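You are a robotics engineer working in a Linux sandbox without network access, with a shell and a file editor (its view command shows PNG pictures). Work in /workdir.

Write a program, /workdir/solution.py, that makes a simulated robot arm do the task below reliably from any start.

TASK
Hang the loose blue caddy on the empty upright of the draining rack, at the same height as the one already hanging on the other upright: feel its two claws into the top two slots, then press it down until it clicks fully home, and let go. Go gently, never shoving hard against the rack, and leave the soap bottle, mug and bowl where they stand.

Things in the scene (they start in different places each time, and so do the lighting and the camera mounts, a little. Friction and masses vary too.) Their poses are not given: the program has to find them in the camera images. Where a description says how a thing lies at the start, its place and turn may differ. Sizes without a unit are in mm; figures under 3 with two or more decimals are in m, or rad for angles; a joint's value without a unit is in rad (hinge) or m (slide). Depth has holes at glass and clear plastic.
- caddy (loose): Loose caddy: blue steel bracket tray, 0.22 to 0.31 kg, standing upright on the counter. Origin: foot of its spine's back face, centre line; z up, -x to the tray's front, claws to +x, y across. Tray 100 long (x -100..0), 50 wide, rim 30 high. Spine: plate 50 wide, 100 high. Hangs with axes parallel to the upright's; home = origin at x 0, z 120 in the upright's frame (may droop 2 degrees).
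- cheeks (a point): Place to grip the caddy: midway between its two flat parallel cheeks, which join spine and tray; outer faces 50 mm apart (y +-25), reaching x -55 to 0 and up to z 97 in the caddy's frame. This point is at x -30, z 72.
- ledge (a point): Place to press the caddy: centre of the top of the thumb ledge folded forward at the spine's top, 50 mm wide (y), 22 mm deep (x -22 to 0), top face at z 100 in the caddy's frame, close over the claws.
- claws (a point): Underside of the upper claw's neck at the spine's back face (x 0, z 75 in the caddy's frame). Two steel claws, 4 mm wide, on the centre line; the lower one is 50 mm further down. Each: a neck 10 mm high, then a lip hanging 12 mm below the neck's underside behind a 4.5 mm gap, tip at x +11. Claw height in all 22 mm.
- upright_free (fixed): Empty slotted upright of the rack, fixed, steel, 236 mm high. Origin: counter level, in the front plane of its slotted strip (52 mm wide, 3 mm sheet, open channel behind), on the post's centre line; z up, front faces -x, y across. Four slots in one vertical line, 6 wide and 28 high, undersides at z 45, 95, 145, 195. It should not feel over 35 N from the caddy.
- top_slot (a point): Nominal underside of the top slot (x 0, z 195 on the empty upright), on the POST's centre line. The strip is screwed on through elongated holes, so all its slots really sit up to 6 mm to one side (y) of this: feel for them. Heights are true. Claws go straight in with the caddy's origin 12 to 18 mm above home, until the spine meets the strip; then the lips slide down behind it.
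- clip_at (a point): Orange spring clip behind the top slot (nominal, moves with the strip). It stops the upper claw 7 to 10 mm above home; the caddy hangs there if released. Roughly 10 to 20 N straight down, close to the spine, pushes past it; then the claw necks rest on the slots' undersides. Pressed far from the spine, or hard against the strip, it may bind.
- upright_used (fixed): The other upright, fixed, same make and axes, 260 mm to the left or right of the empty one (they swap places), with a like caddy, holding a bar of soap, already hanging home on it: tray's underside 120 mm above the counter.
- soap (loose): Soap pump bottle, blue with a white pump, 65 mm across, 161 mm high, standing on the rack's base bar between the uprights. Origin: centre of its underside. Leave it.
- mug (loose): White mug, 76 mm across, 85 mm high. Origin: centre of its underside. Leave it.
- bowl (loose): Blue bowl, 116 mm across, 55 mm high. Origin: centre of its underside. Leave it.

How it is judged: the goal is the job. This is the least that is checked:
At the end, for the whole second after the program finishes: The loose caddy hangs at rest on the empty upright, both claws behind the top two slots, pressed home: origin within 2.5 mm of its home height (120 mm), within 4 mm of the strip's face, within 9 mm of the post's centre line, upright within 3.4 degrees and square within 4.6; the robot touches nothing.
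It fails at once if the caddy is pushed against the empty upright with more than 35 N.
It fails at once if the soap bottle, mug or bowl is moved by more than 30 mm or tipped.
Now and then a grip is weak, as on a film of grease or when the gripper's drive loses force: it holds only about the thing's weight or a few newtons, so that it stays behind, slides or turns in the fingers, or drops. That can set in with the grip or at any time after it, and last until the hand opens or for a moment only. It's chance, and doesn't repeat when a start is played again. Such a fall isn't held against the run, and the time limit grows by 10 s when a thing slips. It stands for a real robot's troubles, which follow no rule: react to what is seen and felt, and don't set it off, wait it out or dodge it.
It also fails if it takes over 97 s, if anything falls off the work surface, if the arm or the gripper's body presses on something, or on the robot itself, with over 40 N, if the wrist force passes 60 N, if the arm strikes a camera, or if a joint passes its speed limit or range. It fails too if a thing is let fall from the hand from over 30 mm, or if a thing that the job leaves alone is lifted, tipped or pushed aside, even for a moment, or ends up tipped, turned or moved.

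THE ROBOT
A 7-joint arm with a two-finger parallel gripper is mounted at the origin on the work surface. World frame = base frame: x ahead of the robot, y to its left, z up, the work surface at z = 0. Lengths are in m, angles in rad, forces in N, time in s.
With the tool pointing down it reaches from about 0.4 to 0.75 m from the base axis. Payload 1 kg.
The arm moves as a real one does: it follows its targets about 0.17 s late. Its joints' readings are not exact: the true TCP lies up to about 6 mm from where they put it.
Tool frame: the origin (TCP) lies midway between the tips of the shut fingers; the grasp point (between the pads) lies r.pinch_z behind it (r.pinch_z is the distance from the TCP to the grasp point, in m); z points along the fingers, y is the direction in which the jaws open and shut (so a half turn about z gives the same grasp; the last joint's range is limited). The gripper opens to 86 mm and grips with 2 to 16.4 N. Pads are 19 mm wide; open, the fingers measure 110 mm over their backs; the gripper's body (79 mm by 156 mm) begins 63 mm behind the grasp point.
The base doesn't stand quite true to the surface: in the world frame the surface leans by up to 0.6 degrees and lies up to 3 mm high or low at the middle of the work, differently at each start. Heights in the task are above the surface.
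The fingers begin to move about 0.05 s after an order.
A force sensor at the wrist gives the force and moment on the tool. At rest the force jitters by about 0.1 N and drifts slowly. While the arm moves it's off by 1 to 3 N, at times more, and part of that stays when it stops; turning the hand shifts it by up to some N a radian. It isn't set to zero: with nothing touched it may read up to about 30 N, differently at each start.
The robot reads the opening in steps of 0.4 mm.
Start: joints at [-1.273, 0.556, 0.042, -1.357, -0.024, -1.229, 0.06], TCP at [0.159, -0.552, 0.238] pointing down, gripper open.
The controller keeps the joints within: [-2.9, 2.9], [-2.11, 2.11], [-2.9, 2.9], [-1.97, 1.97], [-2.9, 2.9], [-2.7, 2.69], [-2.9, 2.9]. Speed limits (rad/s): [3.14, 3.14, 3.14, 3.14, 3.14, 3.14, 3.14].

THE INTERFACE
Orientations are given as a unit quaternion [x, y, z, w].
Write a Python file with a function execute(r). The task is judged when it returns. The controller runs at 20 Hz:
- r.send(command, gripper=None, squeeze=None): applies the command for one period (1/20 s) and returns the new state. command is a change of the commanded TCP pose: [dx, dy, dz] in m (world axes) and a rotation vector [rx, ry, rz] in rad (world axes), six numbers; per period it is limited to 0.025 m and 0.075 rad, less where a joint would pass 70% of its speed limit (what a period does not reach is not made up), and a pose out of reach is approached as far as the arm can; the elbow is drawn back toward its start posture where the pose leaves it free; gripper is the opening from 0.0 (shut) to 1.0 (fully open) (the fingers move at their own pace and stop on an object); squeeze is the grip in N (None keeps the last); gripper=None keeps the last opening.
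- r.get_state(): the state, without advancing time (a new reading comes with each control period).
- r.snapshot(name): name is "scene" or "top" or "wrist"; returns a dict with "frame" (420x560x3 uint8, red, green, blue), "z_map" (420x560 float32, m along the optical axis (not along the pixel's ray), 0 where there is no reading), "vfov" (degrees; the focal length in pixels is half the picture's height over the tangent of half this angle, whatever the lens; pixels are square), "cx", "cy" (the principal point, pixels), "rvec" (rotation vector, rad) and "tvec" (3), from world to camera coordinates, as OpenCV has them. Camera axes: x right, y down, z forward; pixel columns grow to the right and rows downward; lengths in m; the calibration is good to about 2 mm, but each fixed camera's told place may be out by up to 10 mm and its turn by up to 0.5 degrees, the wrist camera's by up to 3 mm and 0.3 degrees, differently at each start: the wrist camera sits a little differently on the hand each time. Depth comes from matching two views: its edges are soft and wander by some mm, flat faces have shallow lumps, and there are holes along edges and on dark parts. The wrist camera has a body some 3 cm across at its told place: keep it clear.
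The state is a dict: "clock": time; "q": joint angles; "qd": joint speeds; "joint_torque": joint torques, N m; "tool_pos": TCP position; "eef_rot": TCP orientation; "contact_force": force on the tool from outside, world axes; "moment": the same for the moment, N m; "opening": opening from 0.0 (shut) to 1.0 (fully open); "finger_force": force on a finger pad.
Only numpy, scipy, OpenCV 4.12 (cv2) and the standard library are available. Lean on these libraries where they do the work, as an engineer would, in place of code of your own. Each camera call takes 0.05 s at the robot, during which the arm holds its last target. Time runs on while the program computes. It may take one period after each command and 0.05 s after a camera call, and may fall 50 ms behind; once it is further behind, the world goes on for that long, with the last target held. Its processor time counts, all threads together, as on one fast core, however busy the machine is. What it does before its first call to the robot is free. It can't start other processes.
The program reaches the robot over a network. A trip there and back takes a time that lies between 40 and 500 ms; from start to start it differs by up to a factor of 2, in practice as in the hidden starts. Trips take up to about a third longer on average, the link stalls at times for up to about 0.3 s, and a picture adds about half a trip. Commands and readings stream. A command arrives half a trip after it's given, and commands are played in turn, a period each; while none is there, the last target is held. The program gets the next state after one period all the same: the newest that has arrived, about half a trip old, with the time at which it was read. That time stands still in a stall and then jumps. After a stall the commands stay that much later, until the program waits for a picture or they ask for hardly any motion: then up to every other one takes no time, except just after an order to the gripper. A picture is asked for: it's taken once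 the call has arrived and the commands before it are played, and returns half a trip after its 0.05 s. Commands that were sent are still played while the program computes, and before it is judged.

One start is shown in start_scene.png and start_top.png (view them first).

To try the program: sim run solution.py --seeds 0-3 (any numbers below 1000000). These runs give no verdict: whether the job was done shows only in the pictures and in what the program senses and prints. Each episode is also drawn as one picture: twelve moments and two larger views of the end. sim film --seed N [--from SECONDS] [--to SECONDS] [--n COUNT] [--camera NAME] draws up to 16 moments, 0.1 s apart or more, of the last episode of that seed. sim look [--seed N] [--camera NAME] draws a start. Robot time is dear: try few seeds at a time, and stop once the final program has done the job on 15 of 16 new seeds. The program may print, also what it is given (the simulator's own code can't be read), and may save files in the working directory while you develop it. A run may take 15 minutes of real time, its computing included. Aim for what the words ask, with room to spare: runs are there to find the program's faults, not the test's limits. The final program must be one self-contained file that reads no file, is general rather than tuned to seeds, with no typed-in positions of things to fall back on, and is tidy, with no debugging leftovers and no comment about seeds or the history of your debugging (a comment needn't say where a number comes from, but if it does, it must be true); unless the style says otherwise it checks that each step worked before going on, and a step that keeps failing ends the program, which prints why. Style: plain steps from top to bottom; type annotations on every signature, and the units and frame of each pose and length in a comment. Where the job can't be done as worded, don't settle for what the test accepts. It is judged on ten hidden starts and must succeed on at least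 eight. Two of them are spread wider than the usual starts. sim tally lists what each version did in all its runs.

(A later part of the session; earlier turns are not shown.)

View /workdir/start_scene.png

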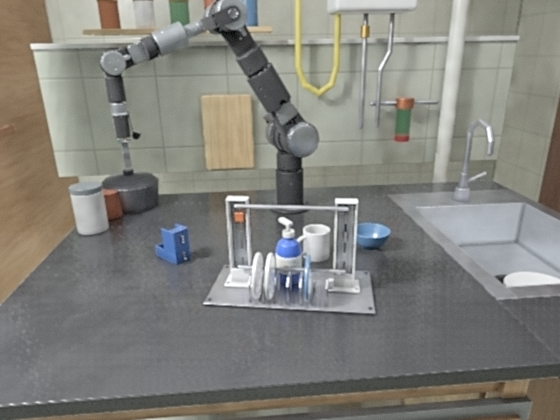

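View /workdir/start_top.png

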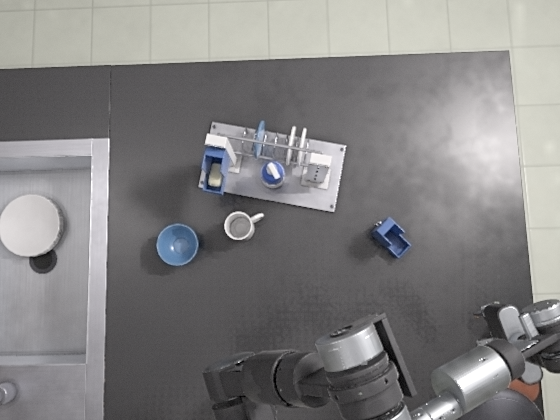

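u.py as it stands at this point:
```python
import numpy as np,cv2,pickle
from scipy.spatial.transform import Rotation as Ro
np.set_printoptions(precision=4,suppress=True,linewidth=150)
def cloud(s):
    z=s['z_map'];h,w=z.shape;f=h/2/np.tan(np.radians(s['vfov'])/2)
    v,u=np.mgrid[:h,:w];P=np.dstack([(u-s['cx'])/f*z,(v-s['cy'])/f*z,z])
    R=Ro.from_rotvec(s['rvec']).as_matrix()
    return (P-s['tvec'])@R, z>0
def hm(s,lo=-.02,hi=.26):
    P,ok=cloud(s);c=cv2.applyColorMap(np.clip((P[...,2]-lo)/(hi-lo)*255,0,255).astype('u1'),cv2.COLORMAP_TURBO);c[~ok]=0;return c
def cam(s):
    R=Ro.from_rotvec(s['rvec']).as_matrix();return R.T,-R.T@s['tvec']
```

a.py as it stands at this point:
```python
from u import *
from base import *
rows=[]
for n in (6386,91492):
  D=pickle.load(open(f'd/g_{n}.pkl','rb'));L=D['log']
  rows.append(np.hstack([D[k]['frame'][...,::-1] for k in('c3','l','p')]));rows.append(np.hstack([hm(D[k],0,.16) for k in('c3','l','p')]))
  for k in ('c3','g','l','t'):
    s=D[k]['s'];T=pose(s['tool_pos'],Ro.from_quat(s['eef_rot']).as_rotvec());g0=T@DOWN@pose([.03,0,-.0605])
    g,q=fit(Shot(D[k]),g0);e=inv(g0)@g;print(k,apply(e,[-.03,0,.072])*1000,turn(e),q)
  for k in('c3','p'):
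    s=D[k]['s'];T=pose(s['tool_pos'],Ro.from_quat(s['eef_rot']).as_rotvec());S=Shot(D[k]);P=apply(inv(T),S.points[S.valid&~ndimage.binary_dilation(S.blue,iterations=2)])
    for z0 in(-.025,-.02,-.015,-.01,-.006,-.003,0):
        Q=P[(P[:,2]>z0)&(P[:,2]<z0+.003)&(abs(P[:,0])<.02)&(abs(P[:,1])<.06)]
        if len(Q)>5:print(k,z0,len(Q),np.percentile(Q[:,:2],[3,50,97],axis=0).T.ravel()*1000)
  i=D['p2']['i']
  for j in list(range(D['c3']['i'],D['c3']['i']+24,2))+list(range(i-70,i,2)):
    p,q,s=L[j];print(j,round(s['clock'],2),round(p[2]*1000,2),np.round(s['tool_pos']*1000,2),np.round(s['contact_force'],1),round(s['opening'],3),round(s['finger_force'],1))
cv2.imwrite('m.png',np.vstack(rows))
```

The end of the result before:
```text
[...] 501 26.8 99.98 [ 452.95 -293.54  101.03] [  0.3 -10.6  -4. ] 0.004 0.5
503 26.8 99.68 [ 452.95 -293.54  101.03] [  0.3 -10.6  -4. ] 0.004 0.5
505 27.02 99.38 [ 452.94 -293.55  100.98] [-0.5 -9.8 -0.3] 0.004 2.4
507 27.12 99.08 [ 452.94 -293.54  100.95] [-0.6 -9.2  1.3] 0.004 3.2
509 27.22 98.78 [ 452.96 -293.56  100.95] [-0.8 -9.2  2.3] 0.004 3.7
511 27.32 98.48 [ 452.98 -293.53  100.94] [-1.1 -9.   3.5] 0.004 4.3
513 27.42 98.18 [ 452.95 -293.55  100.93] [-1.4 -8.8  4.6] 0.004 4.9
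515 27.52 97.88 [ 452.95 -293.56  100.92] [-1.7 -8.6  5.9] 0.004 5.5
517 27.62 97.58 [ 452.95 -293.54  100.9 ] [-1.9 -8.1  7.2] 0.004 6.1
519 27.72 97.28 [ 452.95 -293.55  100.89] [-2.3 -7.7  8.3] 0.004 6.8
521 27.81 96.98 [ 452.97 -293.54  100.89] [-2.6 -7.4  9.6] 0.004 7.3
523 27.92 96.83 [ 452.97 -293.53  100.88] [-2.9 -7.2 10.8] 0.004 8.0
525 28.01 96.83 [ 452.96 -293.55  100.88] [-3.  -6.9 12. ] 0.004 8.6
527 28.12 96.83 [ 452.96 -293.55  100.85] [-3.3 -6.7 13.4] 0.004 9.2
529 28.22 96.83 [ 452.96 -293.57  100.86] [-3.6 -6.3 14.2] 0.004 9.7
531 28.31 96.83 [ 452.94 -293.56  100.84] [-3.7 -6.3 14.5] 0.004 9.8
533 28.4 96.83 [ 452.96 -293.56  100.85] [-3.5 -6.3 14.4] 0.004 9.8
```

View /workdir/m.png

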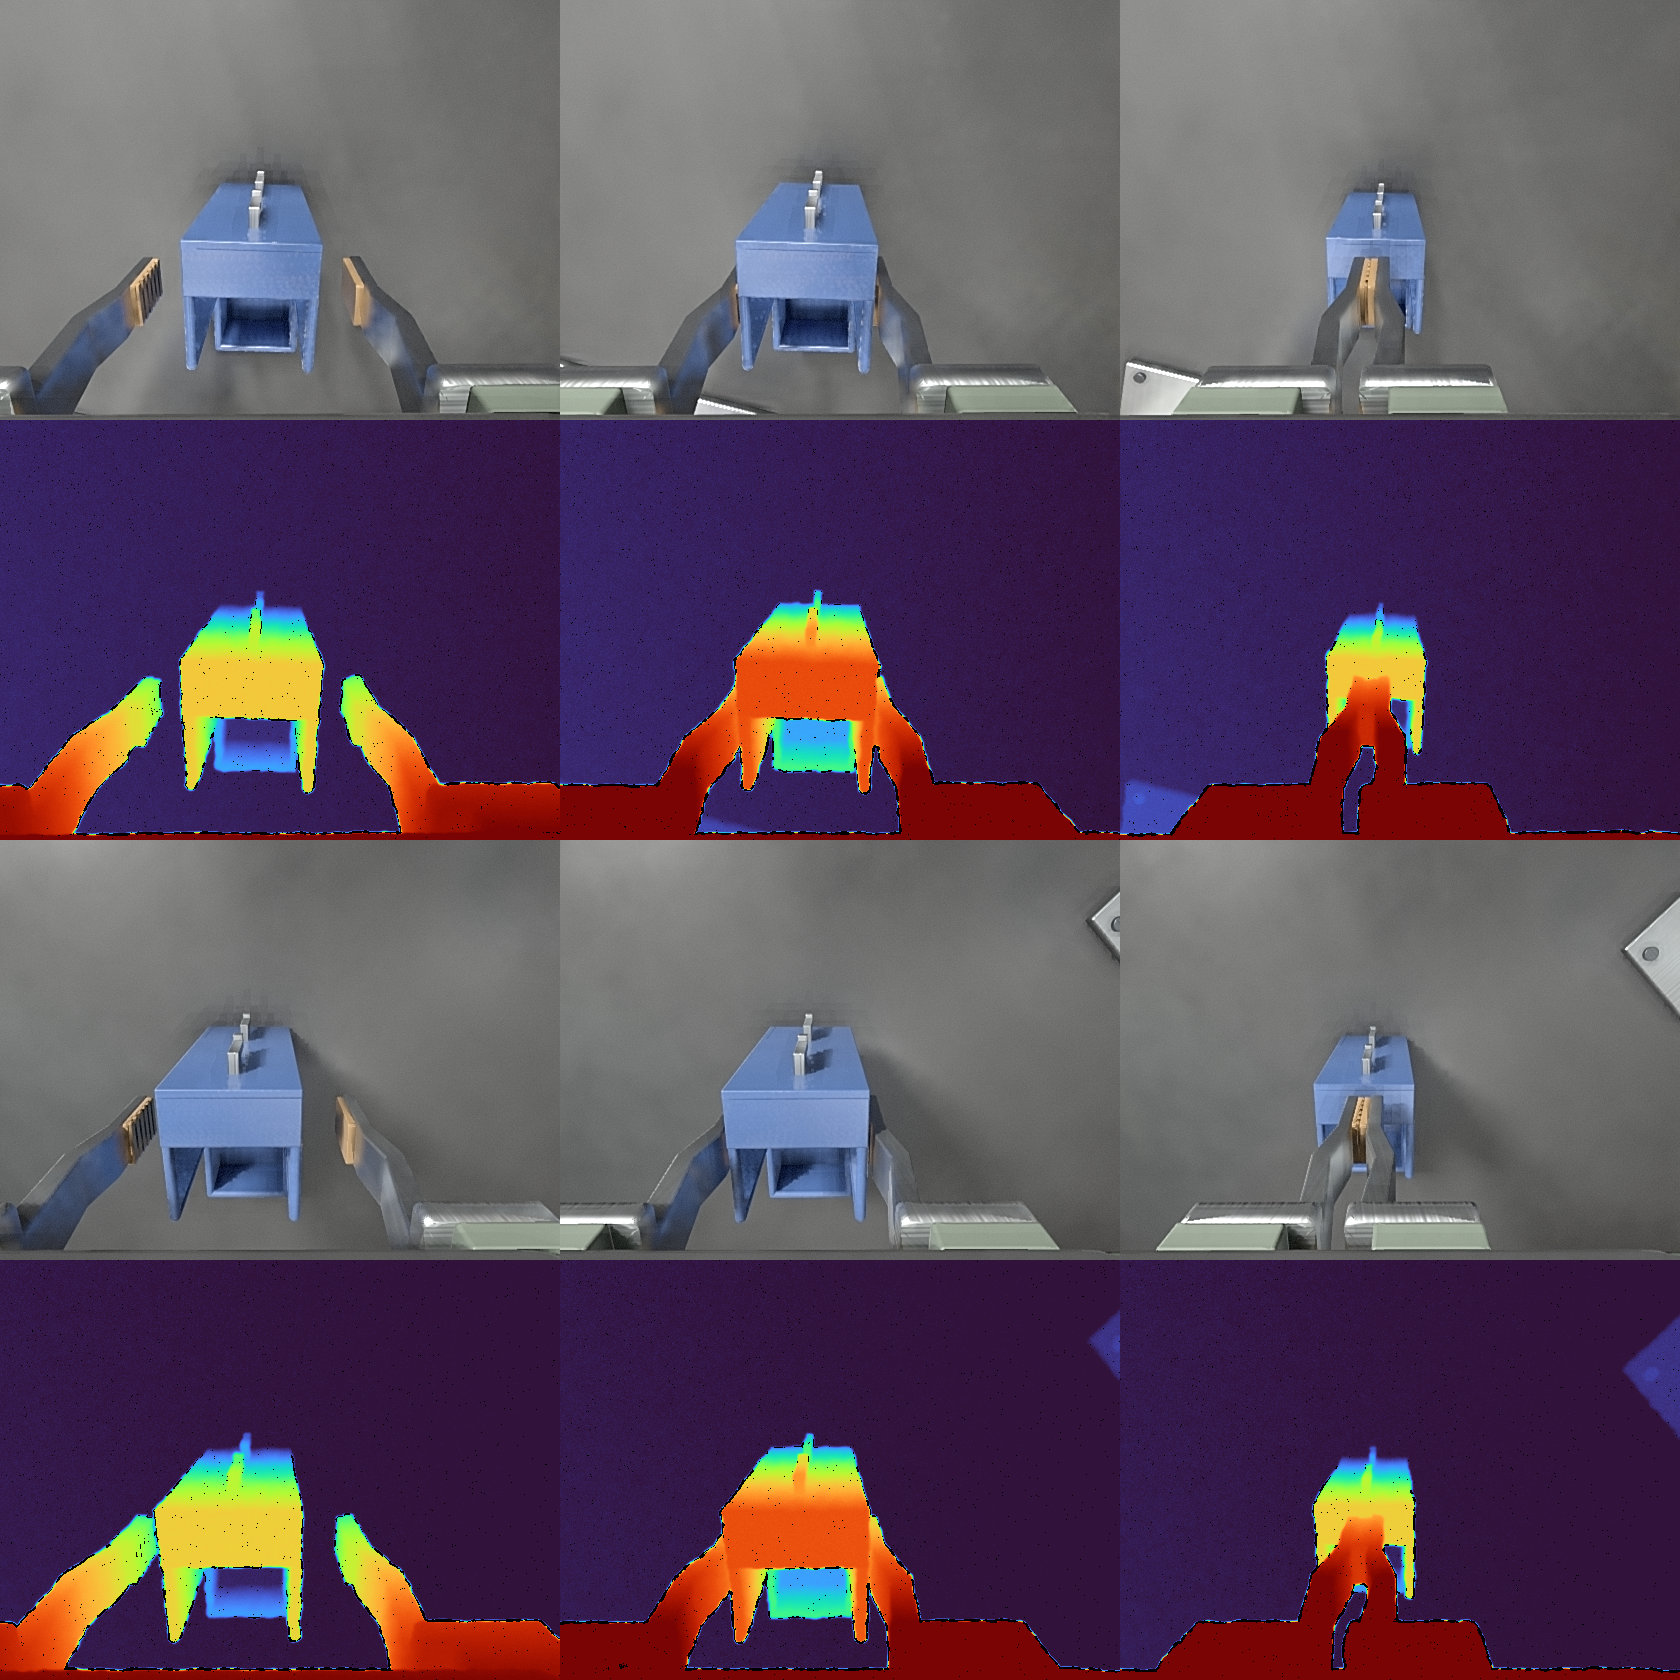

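```bash
cd /workdir; cat > a.py <<'E'
from u import *
def plot(series,fn,W=1800,h=220):
    ims=[]
    for name,t,Y,lo,hi in series:
        im=np.full((h,W,3),255,'u1');t=np.asarray(t);Y=np.asarray(Y).reshape(len(t),-1)
        X=((t-t.min())/(t.max()-t.min())*(W-1)).astype(int);f=lambda y:np.clip((hi-y)/(hi-lo)*h,-5,h+5).astype(int)
        for s in range(int(t.min())+1,int(t.max())+1):
            x=int((s-t.min())/(t.max()-t.min())*(W-1));cv2.line(im,(x,0),(x,h),(230,230,230));cv2.putText(im,str(s),(x,h-4),0,.35,(0,0,0))
        for y in np.linspace(lo,hi,5):cv2.line(im,(0,int(f(y))),(W,int(f(y))),(210,210,210));cv2.putText(im,'%.1f'%y,(0,int(f(y))),0,.4,(0,0,0))
        for j in range(Y.shape[1]):cv2.polylines(im,[np.c_[X,f(Y[:,j])].astype('i4')],False,[(0,0,255),(0,160,0),(255,0,0),(0,0,0)][j])
        cv2.putText(im,name,(50,15),0,.5,(0,0,0));im[-1]=0;ims.append(im)
    cv2.imwrite(fn,np.vstack(ims))
if __name__=='__main__':
  S=[]
  for n in (6386,91492):
    D=pickle.load(open(f'd/g_{n}.pkl','rb'));L=D['log']
    P=np.array([l[0] for l in L]);M=np.array([l[2]['tool_pos'] for l in L]);t=[l[2]['clock'] for l in L];F=np.array([l[2]['contact_force'] for l in L])
    for k in('c2','c3','g','l','t','p','p2')[::-1]+('c1',):
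        i=D[k]['i'];e=D[k]['s']['tool_pos']-L[i-1][0]
        if k!='c1':P[i:]-=e
        else:P[:i]+=e
    S+=[('err',t,(M-P)*1000,-6,6),('F',t,F-F[0],-10,10),('z',t,M[:,2]*1000,50,150)]
  plot(S,'m.png')
E
cp a.py pl.py; python3 a.py
```

View /workdir/m.png

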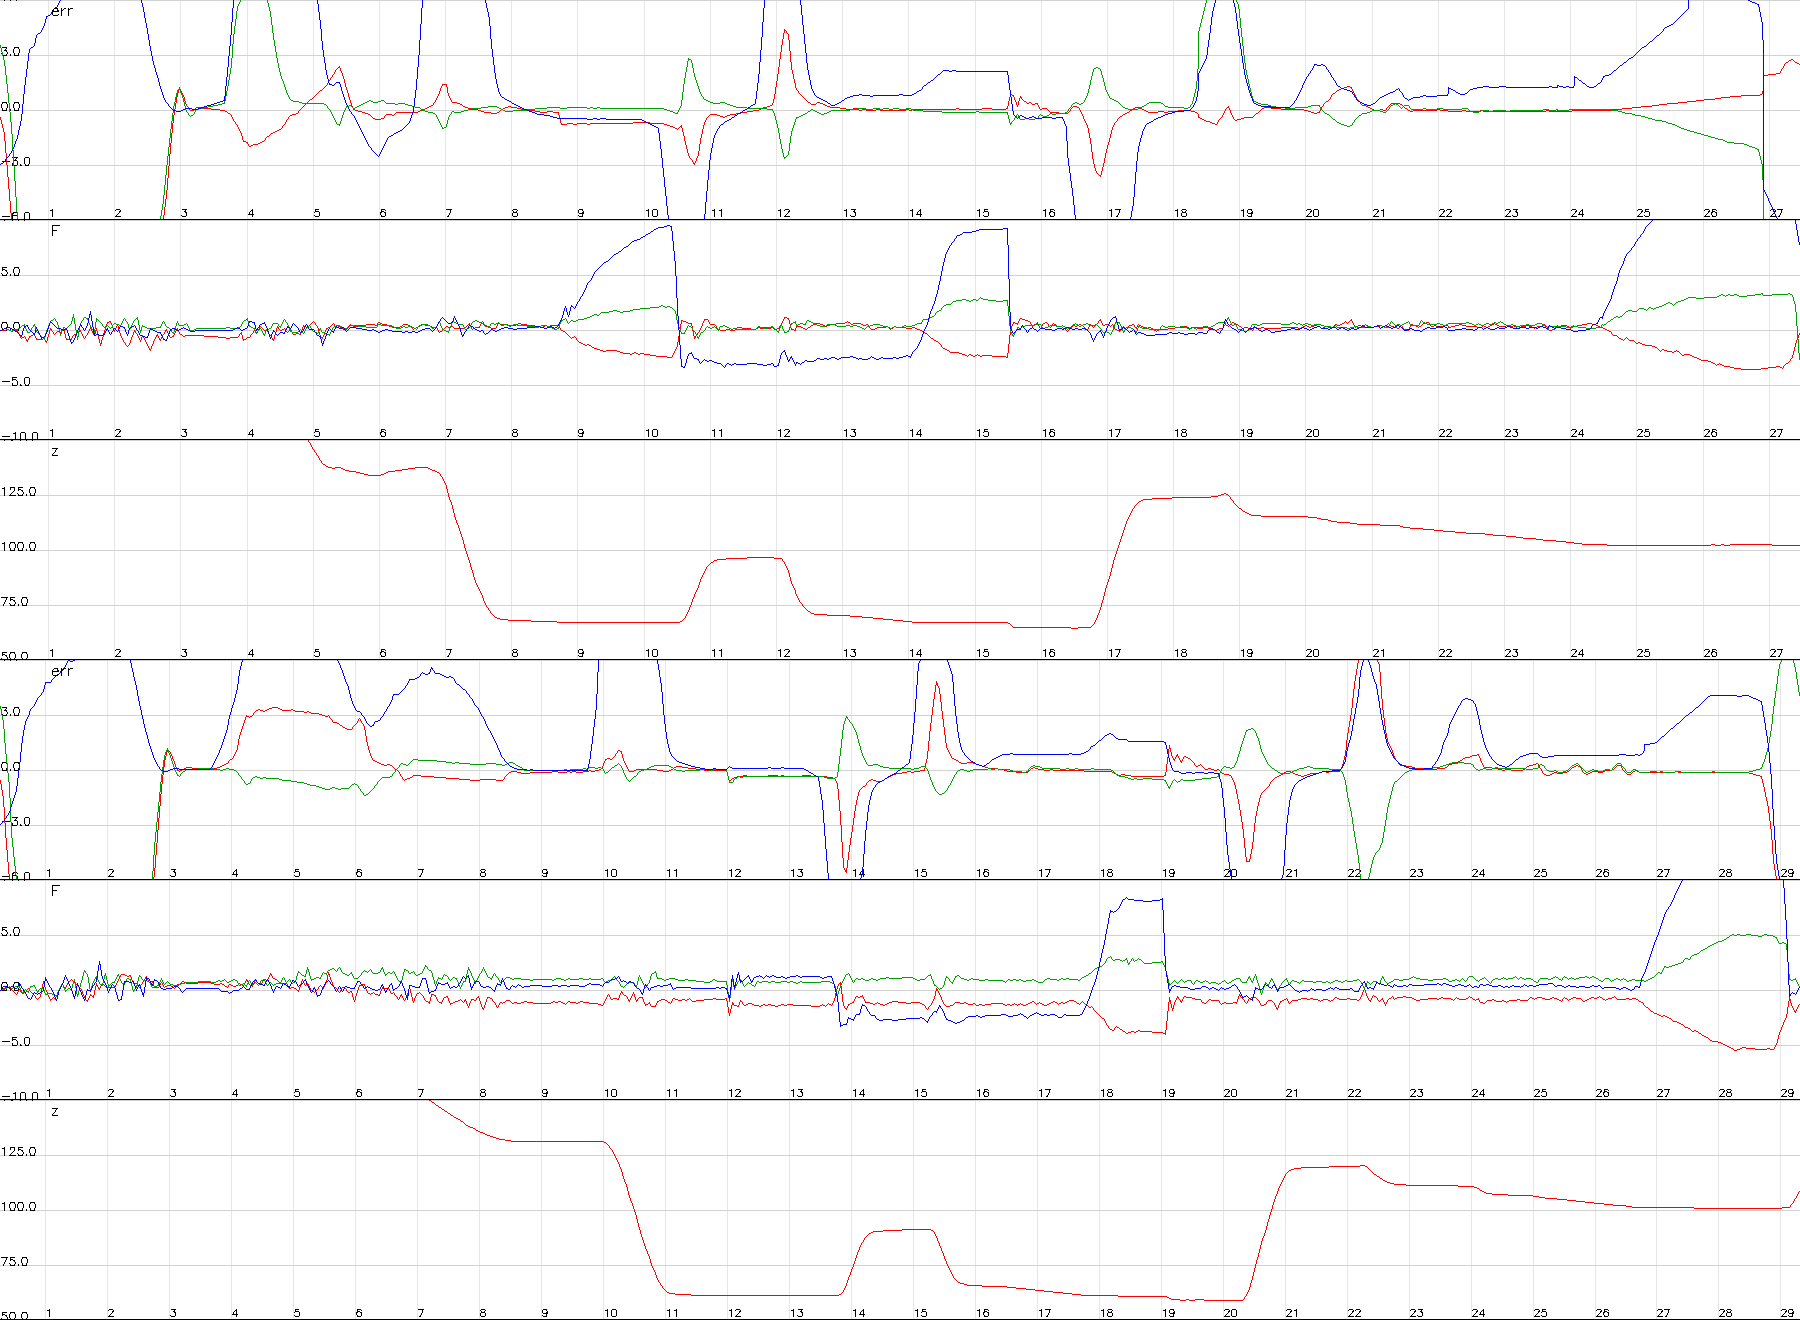

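```bash
cd /workdir; cat > solution.py <<'E'
"""Hang the loose caddy on the empty upright of the draining rack and press it home.

Units are m, rad, N and s. A pose is a 4x4 matrix, in the world frame unless stated.
Caddy frame: origin at the foot of the spine's back face, +x to the claws, z up.
Rack frame: origin at counter level in the strip's front plane, below the slots,
+x into the upright, z up.
Tool frame: origin at the TCP, z along the fingers, the wrist camera on the +x side.
"""
from __future__ import annotations

from collections import deque
from itertools import combinations
from typing import Any, Callable, Sequence

import cv2
import numpy as np
from numpy.linalg import inv, norm
from scipy import ndimage
from scipy.optimize import least_squares
from scipy.spatial.transform import Rotation

Array = np.ndarray
Vector = Sequence[float] | Array

PERIOD = 0.05  # s, one control period
SQUEEZE = 16.4  # N
JAW_SPAN = 0.086  # m, fully open

# The caddy's plates as (low corner, high corner); m, caddy frame.
CADDY_PLATES = np.array([
    [[-0.100, -0.025, 0.000], [0.000, 0.025, 0.003]],  # floor
    [[-0.100, -0.025, 0.000], [-0.097, 0.025, 0.030]],  # front rim
    [[-0.100, -0.025, 0.000], [0.000, -0.022, 0.030]],  # side rims
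    [[-0.100, 0.022, 0.000], [0.000, 0.025, 0.030]],
    [[-0.055, -0.025, 0.000], [0.000, -0.022, 0.097]],  # cheeks
    [[-0.055, 0.022, 0.000], [0.000, 0.025, 0.097]],
    [[-0.003, -0.025, 0.000], [0.000, 0.025, 0.100]],  # spine
    [[-0.022, -0.025, 0.097], [0.000, 0.025, 0.100]],  # ledge
])
CHEEKS = np.array([-0.030, 0.0, 0.072])  # m, caddy frame: where to grip
CADDY_WIDTH = 0.050  # m
LEDGE_Z = 0.100  # m, caddy frame
CLAW_TIP_X = 0.011  # m, caddy frame

POST_SPACING = 0.260  # m, between the uprights
POST_WIDTH = 0.050  # m
POST_TOP_Z = 0.236  # m, rack frame
SLOT_WIDTH = 0.006  # m

# Places of the caddy's origin; m, rack frame.
HOME_Z = 0.120
HOOKED_Z = 0.1312  # any lower, and the lips are behind the strip
ENTRY_Z = 0.135  # the claws pass through the slots
STANDOFF_X = -0.030  # the wrist camera sees both the spine and the post's top
LANE_X, LANE_Z = -0.095, 0.175  # clear of the soap bottle and the hanging caddy
SIDE_STEPS = (0.0, 0.0014, -0.0014, 0.0028, -0.0028, 0.0042, -0.0042)  # y, tried in turn

TRAVEL_Z = 0.270  # m, world: TCP height at which the empty hand clears everything
PRESS_FORCES = (23.0, 26.0, 28.0)  # N, tried in turn
GRIP_TRIES = 4


class StepFailed(Exception):
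    """A step did not work, and the program has no remedy left."""


class Slipped(Exception):
    """The caddy stayed behind, moved in the fingers or fell."""


# ---------------------------------------------------------------- geometry

def pose(xyz: Vector = (0, 0, 0), rotvec: Vector = (0, 0, 0)) -> Array:
    """Pose from a position (m) and a rotation vector (rad)."""
    matrix = np.eye(4)
    matrix[:3, :3] = Rotation.from_rotvec(rotvec).as_matrix()
    matrix[:3, 3] = xyz
    return matrix


def apply(frame: Array, points: Vector) -> Array:
    """Points (m) given in `frame`, expressed in its parent frame."""
    return np.asarray(points) @ frame[:3, :3].T + frame[:3, 3]


def shifted(frame: Array, offset: Vector) -> Array:
    """`frame` moved by `offset` (m, world axes)."""
    return pose(offset) @ frame


def turn_of(frame: Array) -> Array:
    """Rotation vector (rad) of a pose."""
    return Rotation.from_matrix(frame[:3, :3]).as_rotvec()


def yaw_of(frame: Array) -> float:
    """Heading (rad) of a pose's x axis."""
    return float(np.arctan2(frame[1, 0], frame[0, 0]))


def bearing_of(point: Vector) -> float:
    """Heading (rad) of a point (m, world) as seen from the robot's base."""
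    return float(np.arctan2(point[1], point[0]))


def wrap(angle: float) -> float:
    """The same angle (rad) within half a turn of zero."""
    return (angle + np.pi) % (2 * np.pi) - np.pi


def hand_down(xyz: Vector = (0, 0, 0), yaw: float = 0.0) -> Array:
    """Tool pose at `xyz` (m), pointing down, its camera side heading `yaw` (rad)."""
    return pose(xyz, (0, 0, yaw)) @ pose(rotvec=(np.pi, 0, 0))


def inside(points: Array, low: Vector, high: Vector) -> Array:
    """The points (m) that lie in a box given in the same frame."""
    return points[np.all((points > low) & (points < high), axis=1)]


def fit_linear(terms: Array, values: Array, bands: Vector) -> tuple[Array, Array]:
    """Linear fit within ever narrower bands (m): the coefficients and the inliers."""
    errors = values - np.median(values)
    for band in bands:
        keep = np.abs(errors) < band
        coefficients = np.linalg.lstsq(terms[keep], values[keep], rcond=None)[0]
        errors = values - terms @ coefficients
    return coefficients, keep


# ---------------------------------------------------------------- seeing

class Shot:
    """One picture, with its pixels as points (m, world) and its blue pixels marked."""

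    def __init__(self, raw: dict[str, Any]) -> None:
        self.rgb = raw["frame"]
        depth = raw["z_map"]
        self.focal = depth.shape[0] / 2 / np.tan(np.radians(raw["vfov"]) / 2)  # pixels
        self.centre = np.array([raw["cx"], raw["cy"]])  # pixels
        self.camera = inv(pose(raw["tvec"], raw["rvec"]))
        rows, columns = np.indices(depth.shape)
        rays = np.dstack([(columns - raw["cx"]) / self.focal, (rows - raw["cy"]) / self.focal,
                          np.ones(depth.shape)])
        self.points = apply(self.camera, rays * depth[..., None])
        self.valid = depth > 0
        hsv = cv2.cvtColor(self.rgb, cv2.COLOR_RGB2HSV)
        self.blue = cv2.inRange(hsv, (100, 80, 15), (128, 255, 255)) > 0

    def cloud(self, frame: Array, mask: Array | bool = True) -> Array:
        """The masked pixels that have depth, as points (m) in `frame`."""
        return apply(inv(frame), self.points[self.valid & mask])

    def counter(self) -> Array:
        """Frame lying in the counter's surface, with the world's heading."""
        points = inside(self.points[self.valid][::11], (0.2, -0.6, -0.025), (0.9, 0.5, 0.025))
        if len(points) < 500:
            raise StepFailed("the counter is not in view")
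        terms = np.c_[points[:, :2], np.ones(len(points))]
        bands = (0.012, 0.005, 0.003, 0.002, 0.0015, 0.0015)
        (along_x, along_y, height), _ = fit_linear(terms, points[:, 2], bands)
        return pose((0, 0, height), (along_y, -along_x, 0))

    def band_centre(self, frame: Array, start: Vector, end: Vector, width: float,
                    reach: float) -> float:
        """Middle (y; m, in `frame`) of a band seen as two colour edges `width` apart.

        The band runs from `start` to `end` (m, in `frame`), give or take `reach` in y.
        """
        pitch = 0.0001  # m between samples
        gap = round(width / pitch)
        half = gap // 2 + round(reach / pitch)
        across = np.arange(-half, half + 1) * pitch
        grid = np.linspace(start, end, 40)[:, None] + across[:, None] * (0, 1, 0)
        seen = apply(inv(self.camera) @ frame, grid)
        pixels = (seen[..., :2] / seen[..., 2:] * self.focal + self.centre).astype(np.float32)
        patch = cv2.remap(self.rgb.astype(np.float32), pixels, None, cv2.INTER_LINEAR,
                          borderMode=cv2.BORDER_REPLICATE)
        edges = norm(ndimage.gaussian_filter1d(patch, 3, axis=1, order=1), axis=2).mean(axis=0)
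        best = np.argmax(edges[:-gap] * edges[gap:])
        return float(start[1] + across[best] + width / 2)


def blobs(mask: Array, least: int) -> list[Array]:
    """The connected parts of a pixel mask that have at least `least` pixels, largest first."""
    labels, _ = ndimage.label(mask)
    sizes = np.bincount(labels.ravel())[1:]
    return [labels == i + 1 for i in np.argsort(-sizes) if sizes[i] >= least]


def survey_rack(top: Shot) -> tuple[Array, float]:
    """Rough rack frame from the top camera, and the used upright's y (m) in that frame."""
    points = apply(inv(top.counter()), top.points)
    height = points[..., 2]
    tops = top.valid & ~top.blue & (np.abs(height - POST_TOP_Z + 0.005) < 0.025)
    tops = ndimage.binary_opening(tops & (points[..., 0] > 0.3), np.ones((4, 4)))
    posts = [np.median(points[blob], axis=0) for blob in blobs(tops, 60)]
    pairs = [pair for pair in combinations(posts, 2)
             if abs(norm(pair[0] - pair[1]) - POST_SPACING) < 0.035]
    if not pairs:
        raise StepFailed("the rack's two uprights were not found")
    hanging = points[top.valid & top.blue & (height > HOME_Z)]
    free, used = sorted(pairs[0],
                        key=lambda post: np.sum(norm((hanging - post)[:, :2], axis=1) < 0.08))
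    side = np.sign(used[1] - free[1])
    leftward = (used - free) * side
    post = pose((free[0], free[1], 0), (0, 0, np.arctan2(-leftward[0], leftward[1])))
    return post @ pose((-0.012, 0, 0)), float(side * POST_SPACING)


def survey_caddy(top: Shot, rack: Array, used_y: float) -> Array:
    """Pixel mask of the standing loose caddy: the blue thing of its height off the rack."""
    points = apply(inv(rack) @ inv(top.counter()), top.points)
    on_rack = (points[..., 0] > -0.08) & (np.abs(points[..., 1] - used_y / 2) < 0.17)
    for blob in blobs(ndimage.binary_closing(top.blue, np.ones((3, 3))) & ~on_rack, 120):
        heights = points[blob & top.valid][:, 2]
        if len(heights) > 60 and abs(np.percentile(heights, 95) - LEDGE_Z) < 0.015:
            return blob
    raise StepFailed("the loose caddy was not found")


def find_strip(shot: Shot, rough: Array) -> Array:
    """Rack frame on the strip's centre line, from a slanting wrist view of its face."""
    counter = shot.counter()
    rack = counter @ pose((*apply(inv(counter), rough[:3, 3])[:2], 0), (0, 0, yaw_of(rough)))
    face = inside(shot.cloud(rack), (-0.035, -0.055, 0.10), (0.035, 0.055, 0.225))
    if len(face) < 500:
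        raise StepFailed("the empty upright is not in view")
    terms = np.c_[face[:, 1], np.ones(len(face))]
    (slope, x), flat = fit_linear(terms, face[:, 0], (0.004, 0.0015, 0.001, 0.0007))
    low, high = np.percentile(face[flat, 1], (2, 98))
    if abs(high - low - POST_WIDTH) > 0.008:
        raise StepFailed("the empty upright's strip was not recognised")
    y = (low + high) / 2
    return rack @ pose((x + slope * y, y, 0), (0, 0, -slope))


def post_top_z(shot: Shot, rack: Array) -> float:
    """Height (m, rack frame) at which this picture shows the top of the post."""
    top = inside(shot.cloud(rack), (0.007, -0.014, POST_TOP_Z - 0.008),
                 (0.024, 0.014, POST_TOP_Z + 0.008))
    if len(top) < 100:
        raise StepFailed("the top of the post is not in view")
    return float(np.median(top[:, 2]))


def post_top_y(shot: Shot, rack: Array, guess: float, reach: float) -> float:
    """Middle (y; m, rack frame) of the post's top, sought within `reach` of `guess`."""
    z = post_top_z(shot, rack)
    return shot.band_centre(rack, (0.008, guess, z), (0.024, guess, z), POST_WIDTH, reach)


def off_caddy(points: Array) -> Array:
    """Signed distance (m) of points (m, caddy frame) from the caddy's surface."""
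    middles, halves = CADDY_PLATES.mean(axis=1), np.ptp(CADDY_PLATES, axis=1) / 2
    beyond = np.abs(points[:, None] - middles) - halves
    return (norm(np.maximum(beyond, 0), axis=2) + np.minimum(beyond.max(axis=2), 0)).min(axis=1)


def thinned(points: Array, count: int) -> Array:
    """About `count` of the points, evenly picked."""
    return points[::max(1, len(points) // count)]


def fit_caddy(shot: Shot, guess: Array) -> tuple[Array, float]:
    """Caddy pose that fits the blue points near `guess`, and the share of them it explains."""
    points = thinned(shot.cloud(guess, ndimage.binary_erosion(shot.blue, np.ones((3, 3)))), 3000)
    points = thinned(points[off_caddy(points) < 0.03], 500)
    if len(points) < 100:
        return guess, 0.0

    def change(step: Array) -> Array:
        return pose(CHEEKS + step[:3], step[3:] * 20) @ pose(-CHEEKS)

    def errors(step: Array) -> Array:
        return off_caddy(apply(inv(change(step)), points))

    step = np.zeros(6)
    for scale in (0.003, 0.0007):
        step = least_squares(errors, step, loss="cauchy", f_scale=scale, x_scale=0.005,
                             max_nfev=12, xtol=1e-3, ftol=1e-3).x
    return guess @ change(step), float(np.mean(np.abs(errors(step)) < 0.002))


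def refine_caddy(shot: Shot, caddy: Array) -> Array | None:
    """Exact caddy pose from a view of its back face and ledge; None if they are not seen."""
    points = shot.cloud(caddy, shot.blue)
    back = inside(points, (-0.005, -0.021, 0.010), (0.005, 0.021, 0.092))
    back = back[np.abs(back[:, 1]) > 0.007]
    if len(back) < 300:
        return None
    terms = np.c_[back[:, 1:], np.ones(len(back))]
    (along_y, along_z, x), _ = fit_linear(terms, back[:, 0], (0.004, 0.001, 0.0006))
    caddy = caddy @ pose((x, 0, 0), (0, along_z, -along_y))
    ledge = inside(shot.cloud(caddy, shot.blue), (-0.018, -0.02, LEDGE_Z - 0.005),
                   (-0.004, 0.02, LEDGE_Z + 0.005))
    if len(ledge) < 300:
        return None
    caddy = caddy @ pose((0, 0, np.median(ledge[:, 2]) - LEDGE_Z))
    upper = shot.band_centre(caddy, (-0.012, 0, LEDGE_Z), (-0.001, 0, LEDGE_Z), CADDY_WIDTH, 0.003)
    lower = shot.band_centre(caddy, (0, 0, 0.010), (0, 0, 0.030), CADDY_WIDTH, 0.004)
    lean = (upper - lower) / (LEDGE_Z - 0.020)
    return caddy @ pose((0, upper - lean * LEDGE_Z, 0), (-lean, 0, 0))


def see_on_rack(shot: Shot, rack: Array, guess: Array) -> Array | None:
    """Pose (rack frame) of the caddy if it hangs on the upright, else None."""
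    caddy, share = fit_caddy(shot, guess)
    ledge = inside(shot.cloud(caddy, shot.blue), (-0.018, -0.021, LEDGE_Z - 0.003),
                   (-0.005, 0.021, LEDGE_Z + 0.003))
    if share < 0.6 or len(ledge) < 100:
        return None
    caddy = inv(rack) @ caddy @ pose((0, 0, np.median(ledge[:, 2]) - LEDGE_Z))
    caddy[2, 3] += POST_TOP_Z - post_top_z(shot, rack)
    x, y, z = apply(caddy, (0, 0, 0.075)) - (0, 0, 0.075)  # judged at the upper claw
    hangs = abs(x) < 0.004 and abs(y) < 0.004 and HOME_Z - 0.004 < z < HOOKED_Z
    print(f"caddy on the rack at {np.round(caddy[:3, 3] * 1000, 1)} mm, "
          f"turned {np.round(np.degrees(turn_of(caddy)), 1)} deg")
    return caddy if hangs and norm(turn_of(caddy)) < 0.09 else None


# ---------------------------------------------------------------- moving

class Arm:
    """Smooth and force-guarded moves of the tool, and pictures taken at rest."""

    def __init__(self, robot: Any) -> None:
        self.robot = robot
        self.state = robot.get_state()
        self.target = self.tool  # commanded tool pose
        self.opening = 1.0  # commanded, 0 to 1
        self.carrying = False
        self.zero = np.zeros(3)  # N, world axes: the force reading when nothing is touched
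        self.history: deque[dict[str, Any]] = deque([self.state], maxlen=8)

    @property
    def tool(self) -> Array:
        """Measured tool pose."""
        return pose(self.state["tool_pos"], Rotation.from_quat(self.state["eef_rot"]).as_rotvec())

    @property
    def force(self) -> Array:
        """Force (N, world axes) on the tool since the last `tare`."""
        return self.state["contact_force"] - self.zero

    @property
    def holds_caddy(self) -> bool:
        """Whether the fingers stand about a caddy's width apart."""
        return abs(self.state["opening"] * JAW_SPAN - CADDY_WIDTH) < 0.006

    def step(self, target: Array) -> bool:
        """Command `target` for one period; True if a fresh reading came back."""
        command = np.r_[target[:3, 3] - self.target[:3, 3], turn_of(target @ inv(self.target))]
        self.state = self.robot.send(command, gripper=self.opening, squeeze=SQUEEZE)
        self.target = target
        fresh = self.state["clock"] > self.history[-1]["clock"]
        if fresh:
            self.history.append(self.state)
        if self.carrying and not self.holds_caddy:
            self.carrying = False
            raise Slipped("the caddy left the fingers")
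        return fresh

    def wait(self, readings: int) -> None:
        """Hold the target until so many fresh readings have come."""
        while readings > 0:
            readings -= self.step(self.target)

    def tare(self) -> None:
        """Take the present force as zero."""
        self.zero = np.mean([state["contact_force"] for state in list(self.history)[-4:]], axis=0)

    def glide(self, goal: Array, speed: float = 0.25) -> None:
        """Command a smooth straight move to `goal` at a mean `speed` (m/s).

        The hand turns the way round that keeps the last joint off its stops.
        """
        start = self.target
        way = goal[:3, 3] - start[:3, 3]
        bearings = bearing_of(start[:3, 3]), bearing_of(goal[:3, 3])
        twist = -self.state["q"][6]
        twist += wrap(yaw_of(start) - bearings[0] - twist)
        spin = wrap(yaw_of(goal) - bearings[1]) - twist + bearings[1] - bearings[0]
        if abs(wrap(spin)) < 0.2:
            spin = wrap(spin)
        tilt = turn_of(inv(pose(rotvec=(0, 0, spin)) @ start) @ goal)
        duration = max(norm(way) / speed, abs(spin) / 0.85, norm(tilt) / 0.5, 0.4)
        for part in np.linspace(0, 1, int(duration / PERIOD) + 2)[1:]:
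            part = part * part * (3 - 2 * part)
            target = pose(rotvec=(0, 0, spin * part)) @ start @ pose(rotvec=tilt * part)
            target[:3, 3] = start[:3, 3] + way * part
            self.step(target)

    def settle(self, tolerance: float) -> bool:
        """Wait for the tool to rest; True if it is within `tolerance` (m) of its target."""
        for count in range(60):
            self.wait(1)
            places = np.array([state["tool_pos"] for state in self.history])
            if (count >= 3 and norm(places[-3:] - self.target[:3, 3], axis=1).max() < tolerance
                    and norm(turn_of(inv(self.target) @ self.tool)) < 0.005):
                return True
            if count >= 14 and norm(np.ptp(places, axis=0)) < 0.00015:
                break
        return False

    def move(self, goal: Array, speed: float = 0.25, tolerance: float = 0.001) -> None:
        """Move through free space and come to rest within `tolerance` (m) of `goal`."""
        for _ in range(3):
            self.glide(goal, speed)
            if self.settle(tolerance):
                return
            self.target = self.tool
        if norm(self.tool[:3, 3] - goal[:3, 3]) > 0.003:
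            raise StepFailed(f"the arm does not reach {np.round(goal[:3, 3], 3)}")

    def feel(self, direction: Array, travel: float, speed: float, force: float,
             lean: Vector | None = None) -> bool:
        """Creep along `direction` (world) until `force` (N) opposes; False after `travel` (m).

        The pace falls from `speed` (m/s) as the force builds up. With `lean` (N, world
        axes), the tool gives way sideways so as to push that way with about that force.
        """
        start = self.state["tool_pos"]
        fresh = True
        for _ in range(int((2 * travel / speed + 6) / PERIOD)):
            opposing = -self.force @ direction
            if opposing > force:
                return True
            if (self.state["tool_pos"] - start) @ direction > travel:
                return False
            velocity = direction * speed * np.clip(1.15 - opposing / force, 0.25, 1)
            if lean is not None:
                excess = self.force + opposing * direction + lean
                velocity += 0.0004 * (excess - np.clip(excess, -1.0, 1.0))
            fresh = self.step(shifted(self.target, velocity * PERIOD * fresh))
        return False

    def relax(self) -> None:
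        """Take the load off a contact by drawing the target back to where the tool is."""
        self.glide(shifted(self.target, self.state["tool_pos"] - self.target[:3, 3]))

    def fingers(self, opening: float) -> None:
        """Send the fingers toward `opening` (0 to 1) and wait until they stand still."""
        self.opening = opening
        before = self.state["opening"]
        for _ in range(40):
            self.wait(1)
            recent = [state["opening"] for state in self.history][-3:]
            moved = abs(recent[-1] - before) > 0.05 or abs(recent[-1] - opening) < 0.02
            if moved and np.ptp(recent) < 0.006:
                return

    def look(self, camera: str = "wrist") -> Shot:
        """Take a picture."""
        shot = Shot(self.robot.snapshot(camera))
        self.wait(1)
        return shot

    def travel(self, goal: Array) -> None:
        """Bring the empty hand to `goal`: up, across above everything, and down."""
        if self.target[2, 3] < TRAVEL_Z - 0.04:
            self.glide(shifted(self.target, (0, 0, TRAVEL_Z - self.target[2, 3])))
        if goal[2, 3] < TRAVEL_Z:
            self.glide(shifted(goal, (0, 0, TRAVEL_Z - goal[2, 3])))
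        self.move(goal)


# ---------------------------------------------------------------- the steps

def locate_slots(arm: Arm, rough: Array) -> tuple[Array, float]:
    """The rack frame, and the middle of the post's top (y; m) in it."""
    def view(rack: Array, x: float, z: float) -> Array:
        """Tool pose, tipped toward the strip, with the camera in the plane of the slots."""
        tool = pose(rack[:3, 3], (0, 0, yaw_of(rack))) @ pose((x, 0.012, z), (0, -0.25, 0))
        return tool @ hand_down()

    # Close to the base, the elbow needs the hand higher up.
    z = float(np.interp(norm(rough[:2, 3]), (0.50, 0.60), (0.33, TRAVEL_Z)))
    arm.travel(view(rough, -0.10, z))
    rack = find_strip(arm.look(), rough)
    arm.move(view(rack, -0.095, z - 0.03), tolerance=0.0005)
    shot = arm.look()
    rack = find_strip(shot, rack)
    # The line between the uprights and the strip's own face both tell the heading.
    rack = rack @ pose(rotvec=(0, 0, wrap(yaw_of(rough) - yaw_of(rack)) / 2))
    slot_y = shot.band_centre(rack, (0, 0, 0.196), (0, 0, 0.222), SLOT_WIDTH, 0.003)
    rack = rack @ pose((0, slot_y, 0))
    return rack, post_top_y(shot, rack, 0.0, 0.008)


def locate_caddy(arm: Arm, spot: Array) -> Array:
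    """Pose of the caddy that stands at about `spot` (m, world)."""
    arm.travel(hand_down((spot[0], spot[1], 0.23), bearing_of(spot)))
    shot = arm.look()
    counter = shot.counter()
    points = apply(inv(counter), shot.points)
    near = norm((shot.points - spot)[..., :2], axis=2) < 0.11
    found = blobs(shot.blue & near & (points[..., 2] < 0.13), 800)
    if not found:
        raise StepFailed("the wrist camera does not see the caddy")
    points = shot.cloud(counter, ndimage.binary_erosion(found[0]))
    centre, sides, angle = cv2.minAreaRect(points[:, :2].astype(np.float32))
    yaw = np.radians(angle + (90 if sides[0] < sides[1] else 0))
    guesses = [counter @ pose((*centre, 0), (0, 0, yaw + flip)) @ pose((0.05, 0, 0))
               for flip in (0, np.pi)]
    caddy, share = max((fit_caddy(shot, guess) for guess in guesses), key=lambda fit: fit[1])
    if share < 0.75 or caddy[2, 2] < 0.98:
        raise StepFailed("the caddy does not stand upright")
    return caddy


def see_in_hand(arm: Arm, shot: Shot, held: Array) -> Array:
    """The caddy's pose in the tool frame, checked against the expected pose `held`."""
    rough, share = fit_caddy(shot, arm.tool @ held)
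    caddy = refine_caddy(shot, rough) if share > 0.6 else None
    if caddy is None:
        raise Slipped("the caddy is not seen between the fingers")
    change = inv(arm.tool @ held) @ caddy
    if norm(apply(change, CHEEKS) - CHEEKS) > 0.007 or norm(turn_of(change)) > 0.08:
        raise Slipped("the caddy has moved in the fingers")
    return inv(arm.tool) @ caddy


def pick(arm: Arm, caddy: Array) -> Array:
    """Grip the standing caddy by its cheeks and lift it; its pose in the tool frame."""
    def grip_pose(caddy: Array) -> Array:
        return hand_down(apply(caddy, CHEEKS) - (0, 0, arm.robot.pinch_z), yaw_of(caddy))

    arm.move(shifted(grip_pose(caddy), (0, 0, 0.06)))
    shot = arm.look()
    caddy = refine_caddy(shot, fit_caddy(shot, caddy)[0])
    if caddy is None:
        raise StepFailed("the caddy's back face is not seen from above it")
    arm.move(grip_pose(caddy), speed=0.08)
    held = inv(arm.tool) @ caddy
    arm.fingers(0.0)
    arm.carrying = True
    arm.move(shifted(arm.target, (0, 0, 0.018)), speed=0.04)
    return see_in_hand(arm, arm.look(), held)


def lane_points(rack: Array, stand: Array) -> list[Array]:
    """Caddy poses along the way from above its `stand` to the front of the upright."""
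    x, y, _ = apply(inv(rack), apply(stand, CHEEKS)) - CHEEKS
    return [rack @ pose((x, y, LANE_Z)), rack @ pose((min(x, LANE_X), y, LANE_Z)),
            rack @ pose((LANE_X, 0, LANE_Z))]


def carry(arm: Arm, rack: Array, stand: Array, held: Array) -> None:
    """Carry the caddy from its `stand` to the front of the empty upright."""
    arm.glide(shifted(arm.target, (0, 0, 0.085)), speed=0.15)
    for caddy in lane_points(rack, stand):
        arm.glide(caddy @ inv(held), speed=0.2)


def hook_on(arm: Arm, rack: Array, post_y: float, held: Array) -> Array:
    """Feel the claws into the slots and lower them onto the clip; caddy pose, rack frame."""
    inward, up = rack[:3, 0], rack[:3, 2]

    def origin() -> Array:
        return (inv(rack) @ arm.tool @ held)[:3, 3]

    for side_step in SIDE_STEPS:
        arm.move(rack @ pose((STANDOFF_X, 0, ENTRY_Z)) @ inv(held), 0.08, tolerance=0.0006)
        shot = arm.look()
        held = see_in_hand(arm, shot, held)
        y = post_top_y(shot, rack, post_y, 0.002) - post_y + side_step
        z = post_top_z(shot, rack) - POST_TOP_Z + ENTRY_Z
        arm.move(rack @ pose((-CLAW_TIP_X - 0.004, y, z)) @ inv(held), 0.03, tolerance=0.0005)
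        arm.tare()
        if not arm.feel(inward, 0.0065, 0.004, 3.0):
            arm.feel(inward, 0.012, 0.005, 4.0, lean=(0, 0, 0))
        print(f"claws fed in at y {y * 1000:.1f} mm: spine at x {origin()[0] * 1000:.1f} mm")
        if origin()[0] > -0.003:
            arm.feel(-up, ENTRY_Z - HOME_Z, 0.005, 7.0, lean=2.0 * inward)
            arm.relax()
            hanging = see_on_rack(arm.look(), rack, arm.tool @ held)
            if hanging is not None:
                return hanging
            arm.feel(up, z - origin()[2], 0.008, 6.0, lean=(0, 0, 0))
        if arm.feel(-inward, -CLAW_TIP_X - 0.003 - origin()[0] + 2 * (origin()[0] + 0.014), 0.01, 8.0):
            raise StepFailed("the claws are stuck in the slots")
    raise StepFailed("the claws did not find the slots")


def put_back(arm: Arm, rack: Array, stand: Array, held: Array) -> None:
    """Set the caddy down on its `stand`, to grip it afresh."""
    raise StepFailed("todo")


def press_home(arm: Arm, rack: Array, hanging: Array) -> None:
    """Let go of the hanging caddy (pose in the rack frame) and press it past the clip."""
    up = rack[:3, 2]
    arm.carrying = False
    arm.fingers(1.0)
    y = apply(inv(rack), arm.tool[:3, 3])[1]
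    above = rack @ hand_down((-0.022, y, POST_TOP_Z + 0.018))
    arm.glide(shifted(arm.target, up * ((above - arm.target)[:3, 3] @ up)), speed=0.08)
    arm.opening = 0.0
    for force in (*PRESS_FORCES, None):
        arm.move(above, speed=0.08)
        arm.fingers(0.0)
        shot = arm.look()
        hanging = see_on_rack(shot, rack, rack @ hanging)
        if hanging is None:
            raise StepFailed("the caddy does not hang on the upright")
        if hanging[2, 3] < HOME_Z + 0.0015:
            return
        if force is None:
            raise StepFailed("the caddy does not click home")
        tips = inside(shot.cloud(arm.tool), (0.0, -0.008, -0.022), (0.015, 0.008, -0.006))
        flank = np.median(tips[:, 0])  # m, tool frame: the fingers' side toward the strip
        start = (-0.0045 - flank, y, hanging[2, 3] + LEDGE_Z + 0.007)
        arm.move(rack @ hand_down(start), speed=0.04)
        arm.tare()
        arm.feel(-up, 0.025, 0.005, force, lean=(0, 0, 0))
        arm.glide(shifted(arm.target, 0.02 * up), speed=0.04)


def hang_caddy(arm: Arm) -> None:
    """The whole job."""
    top = arm.look("top")
    rough, used_y = survey_rack(top)
    spot = np.median(top.points[survey_caddy(top, rough, used_y) & top.valid], axis=0)
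    rack, post_y = locate_slots(arm, rough)
    stand = locate_caddy(arm, spot)
    held = pick(arm, stand)
    carry(arm, rack, stand, held)
    hanging = hook_on(arm, rack, post_y, held)
    press_home(arm, rack, hanging)
    arm.move(shifted(arm.target, (0, 0, 0.04)), tolerance=0.003)


def execute(r: Any) -> None:
    """Do the job with the robot `r`, and say how it ended."""
    try:
        hang_caddy(Arm(r))
    except (StepFailed, Slipped) as failure:
        print(f"Stopped: {failure}")
    else:
        print("The caddy hangs home.")
E
cat > dbg.py <<'E'
import sys,pickle,numpy as np,time,functools
sys.path.insert(0,'/workdir')
import solution as S
class P:
    def __init__(s,r):s.r=r;s.pinch_z=r.pinch_z;s.log=[];s.shots=[];s.hook=None
    def get_state(s):return s.r.get_state()
    def send(s,c,gripper=None,squeeze=None):
        if s.hook:gripper,squeeze=s.hook(s,gripper,squeeze)
        st=s.r.send(c,gripper=gripper,squeeze=squeeze);s.log.append((np.array(c),gripper,st));return st
    def snapshot(s,n):
        x=s.r.snapshot(n);s.shots.append((n,x,s.r.get_state()));return x
def execute(r,hook=None):
    p=P(r);p.hook=hook;p.calls=[];p.stage=''
    def wrapf(n,show):
        f=getattr(S,n);f=getattr(f,'__wrapped__',f)
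        @functools.wraps(f)
        def g(*a,**k):
            if show!='v':p.stage=n
            try:o=f(*a,**k)
            except Exception as e:print('  [%.1f] %s raised %r'%(r.get_state()['clock'],n,e));raise
            p.calls.append((n,len(p.shots)-1,o))
            if show=='v':
                if n=='see_in_hand':
                    h=S.hand_down()@o;print('  [%.1f] inhand'%r.get_state()['clock'],np.round(S.apply(h,S.CHEEKS)*1000,1),np.round(np.degrees(S.turn_of(h)),2))
            else:print('  [%.1f] %s done'%(r.get_state()['clock'],n),(np.round(o[0][:3,3],3),round(S.yaw_of(o[0]),3),round(o[1],4)) if n=='locate_slots' else (np.round(o[:3,3],3),round(S.yaw_of(o),2)) if n=='locate_caddy' else '')
            return o
        setattr(S,n,g)
    for n in('locate_slots','locate_caddy','pick','carry','hook_on','press_home','put_back'):wrapf(n,'t')
    for n in('see_in_hand','see_on_rack','find_strip'):wrapf(n,'v')
    try:S.execute(p)
    finally:
        n=int(p.shots[0][1]['frame'].sum()%100000);print('id',n)
        pickle.dump(dict(log=p.log,shots=p.shots,calls=p.calls),open('/workdir/d/r_%d.pkl'%n,'wb'))
E
sim run dbg.py --seeds 0-1
```

```text
seed 0: ran (25.48 s, 0.47 s of it while the program computed)
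  peaks (forces smoothed over 0.04 s; joint_speed as a share of its limit): {'wrist_N': 3.96, 'joint_speed': 0.41}
  printed:
      [7.6] locate_slots done (array([0.642, 0.159, 0.005]), -0.218, 0.0054)
      [11.1] locate_caddy done (array([ 0.482, -0.362,  0.002]), -1.51)
      [16.3] inhand [ 0.1 -1.2 13.6] [ 1.14  0.16 -0.56]
      [16.3] pick done 
      [21.5] carry done 
      [24.1] see_in_hand raised Slipped('the caddy is not seen between the fingers')
      [24.1] hook_on raised Slipped('the caddy is not seen between the fingers')
    Stopped: the caddy is not seen between the fingers
    id 6386
seed 1: ran (30.87 s, 0.35 s of it while the program computed)
  peaks (forces smoothed over 0.04 s; joint_speed as a share of its limit): {'wrist_N': 3.67, 'joint_speed': 0.7}
  printed:
      [9.1] locate_slots done (array([ 0.506,  0.242, -0.   ]), 0.202, -0.0037)
      [12.9] locate_caddy done (array([ 0.444, -0.288,  0.001]), 2.53)
      [20.5] inhand [ 0.8  2.6 11.8] [-0.46  0.14 -0.25]
      [20.5] pick done 
      [27.0] carry done 
      [29.5] see_in_hand raised Slipped('the caddy is not seen between the fingers')
      [29.5] hook_on raised Slipped('the caddy is not seen between the fingers')
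    Stopped: the caddy is not seen between the fingers
    id 91492
seed 0 drawn, picture: /workdir/pics/film_10_0.png
seed 1 drawn, picture: /workdir/pics/film_10_1.png
2 run
```

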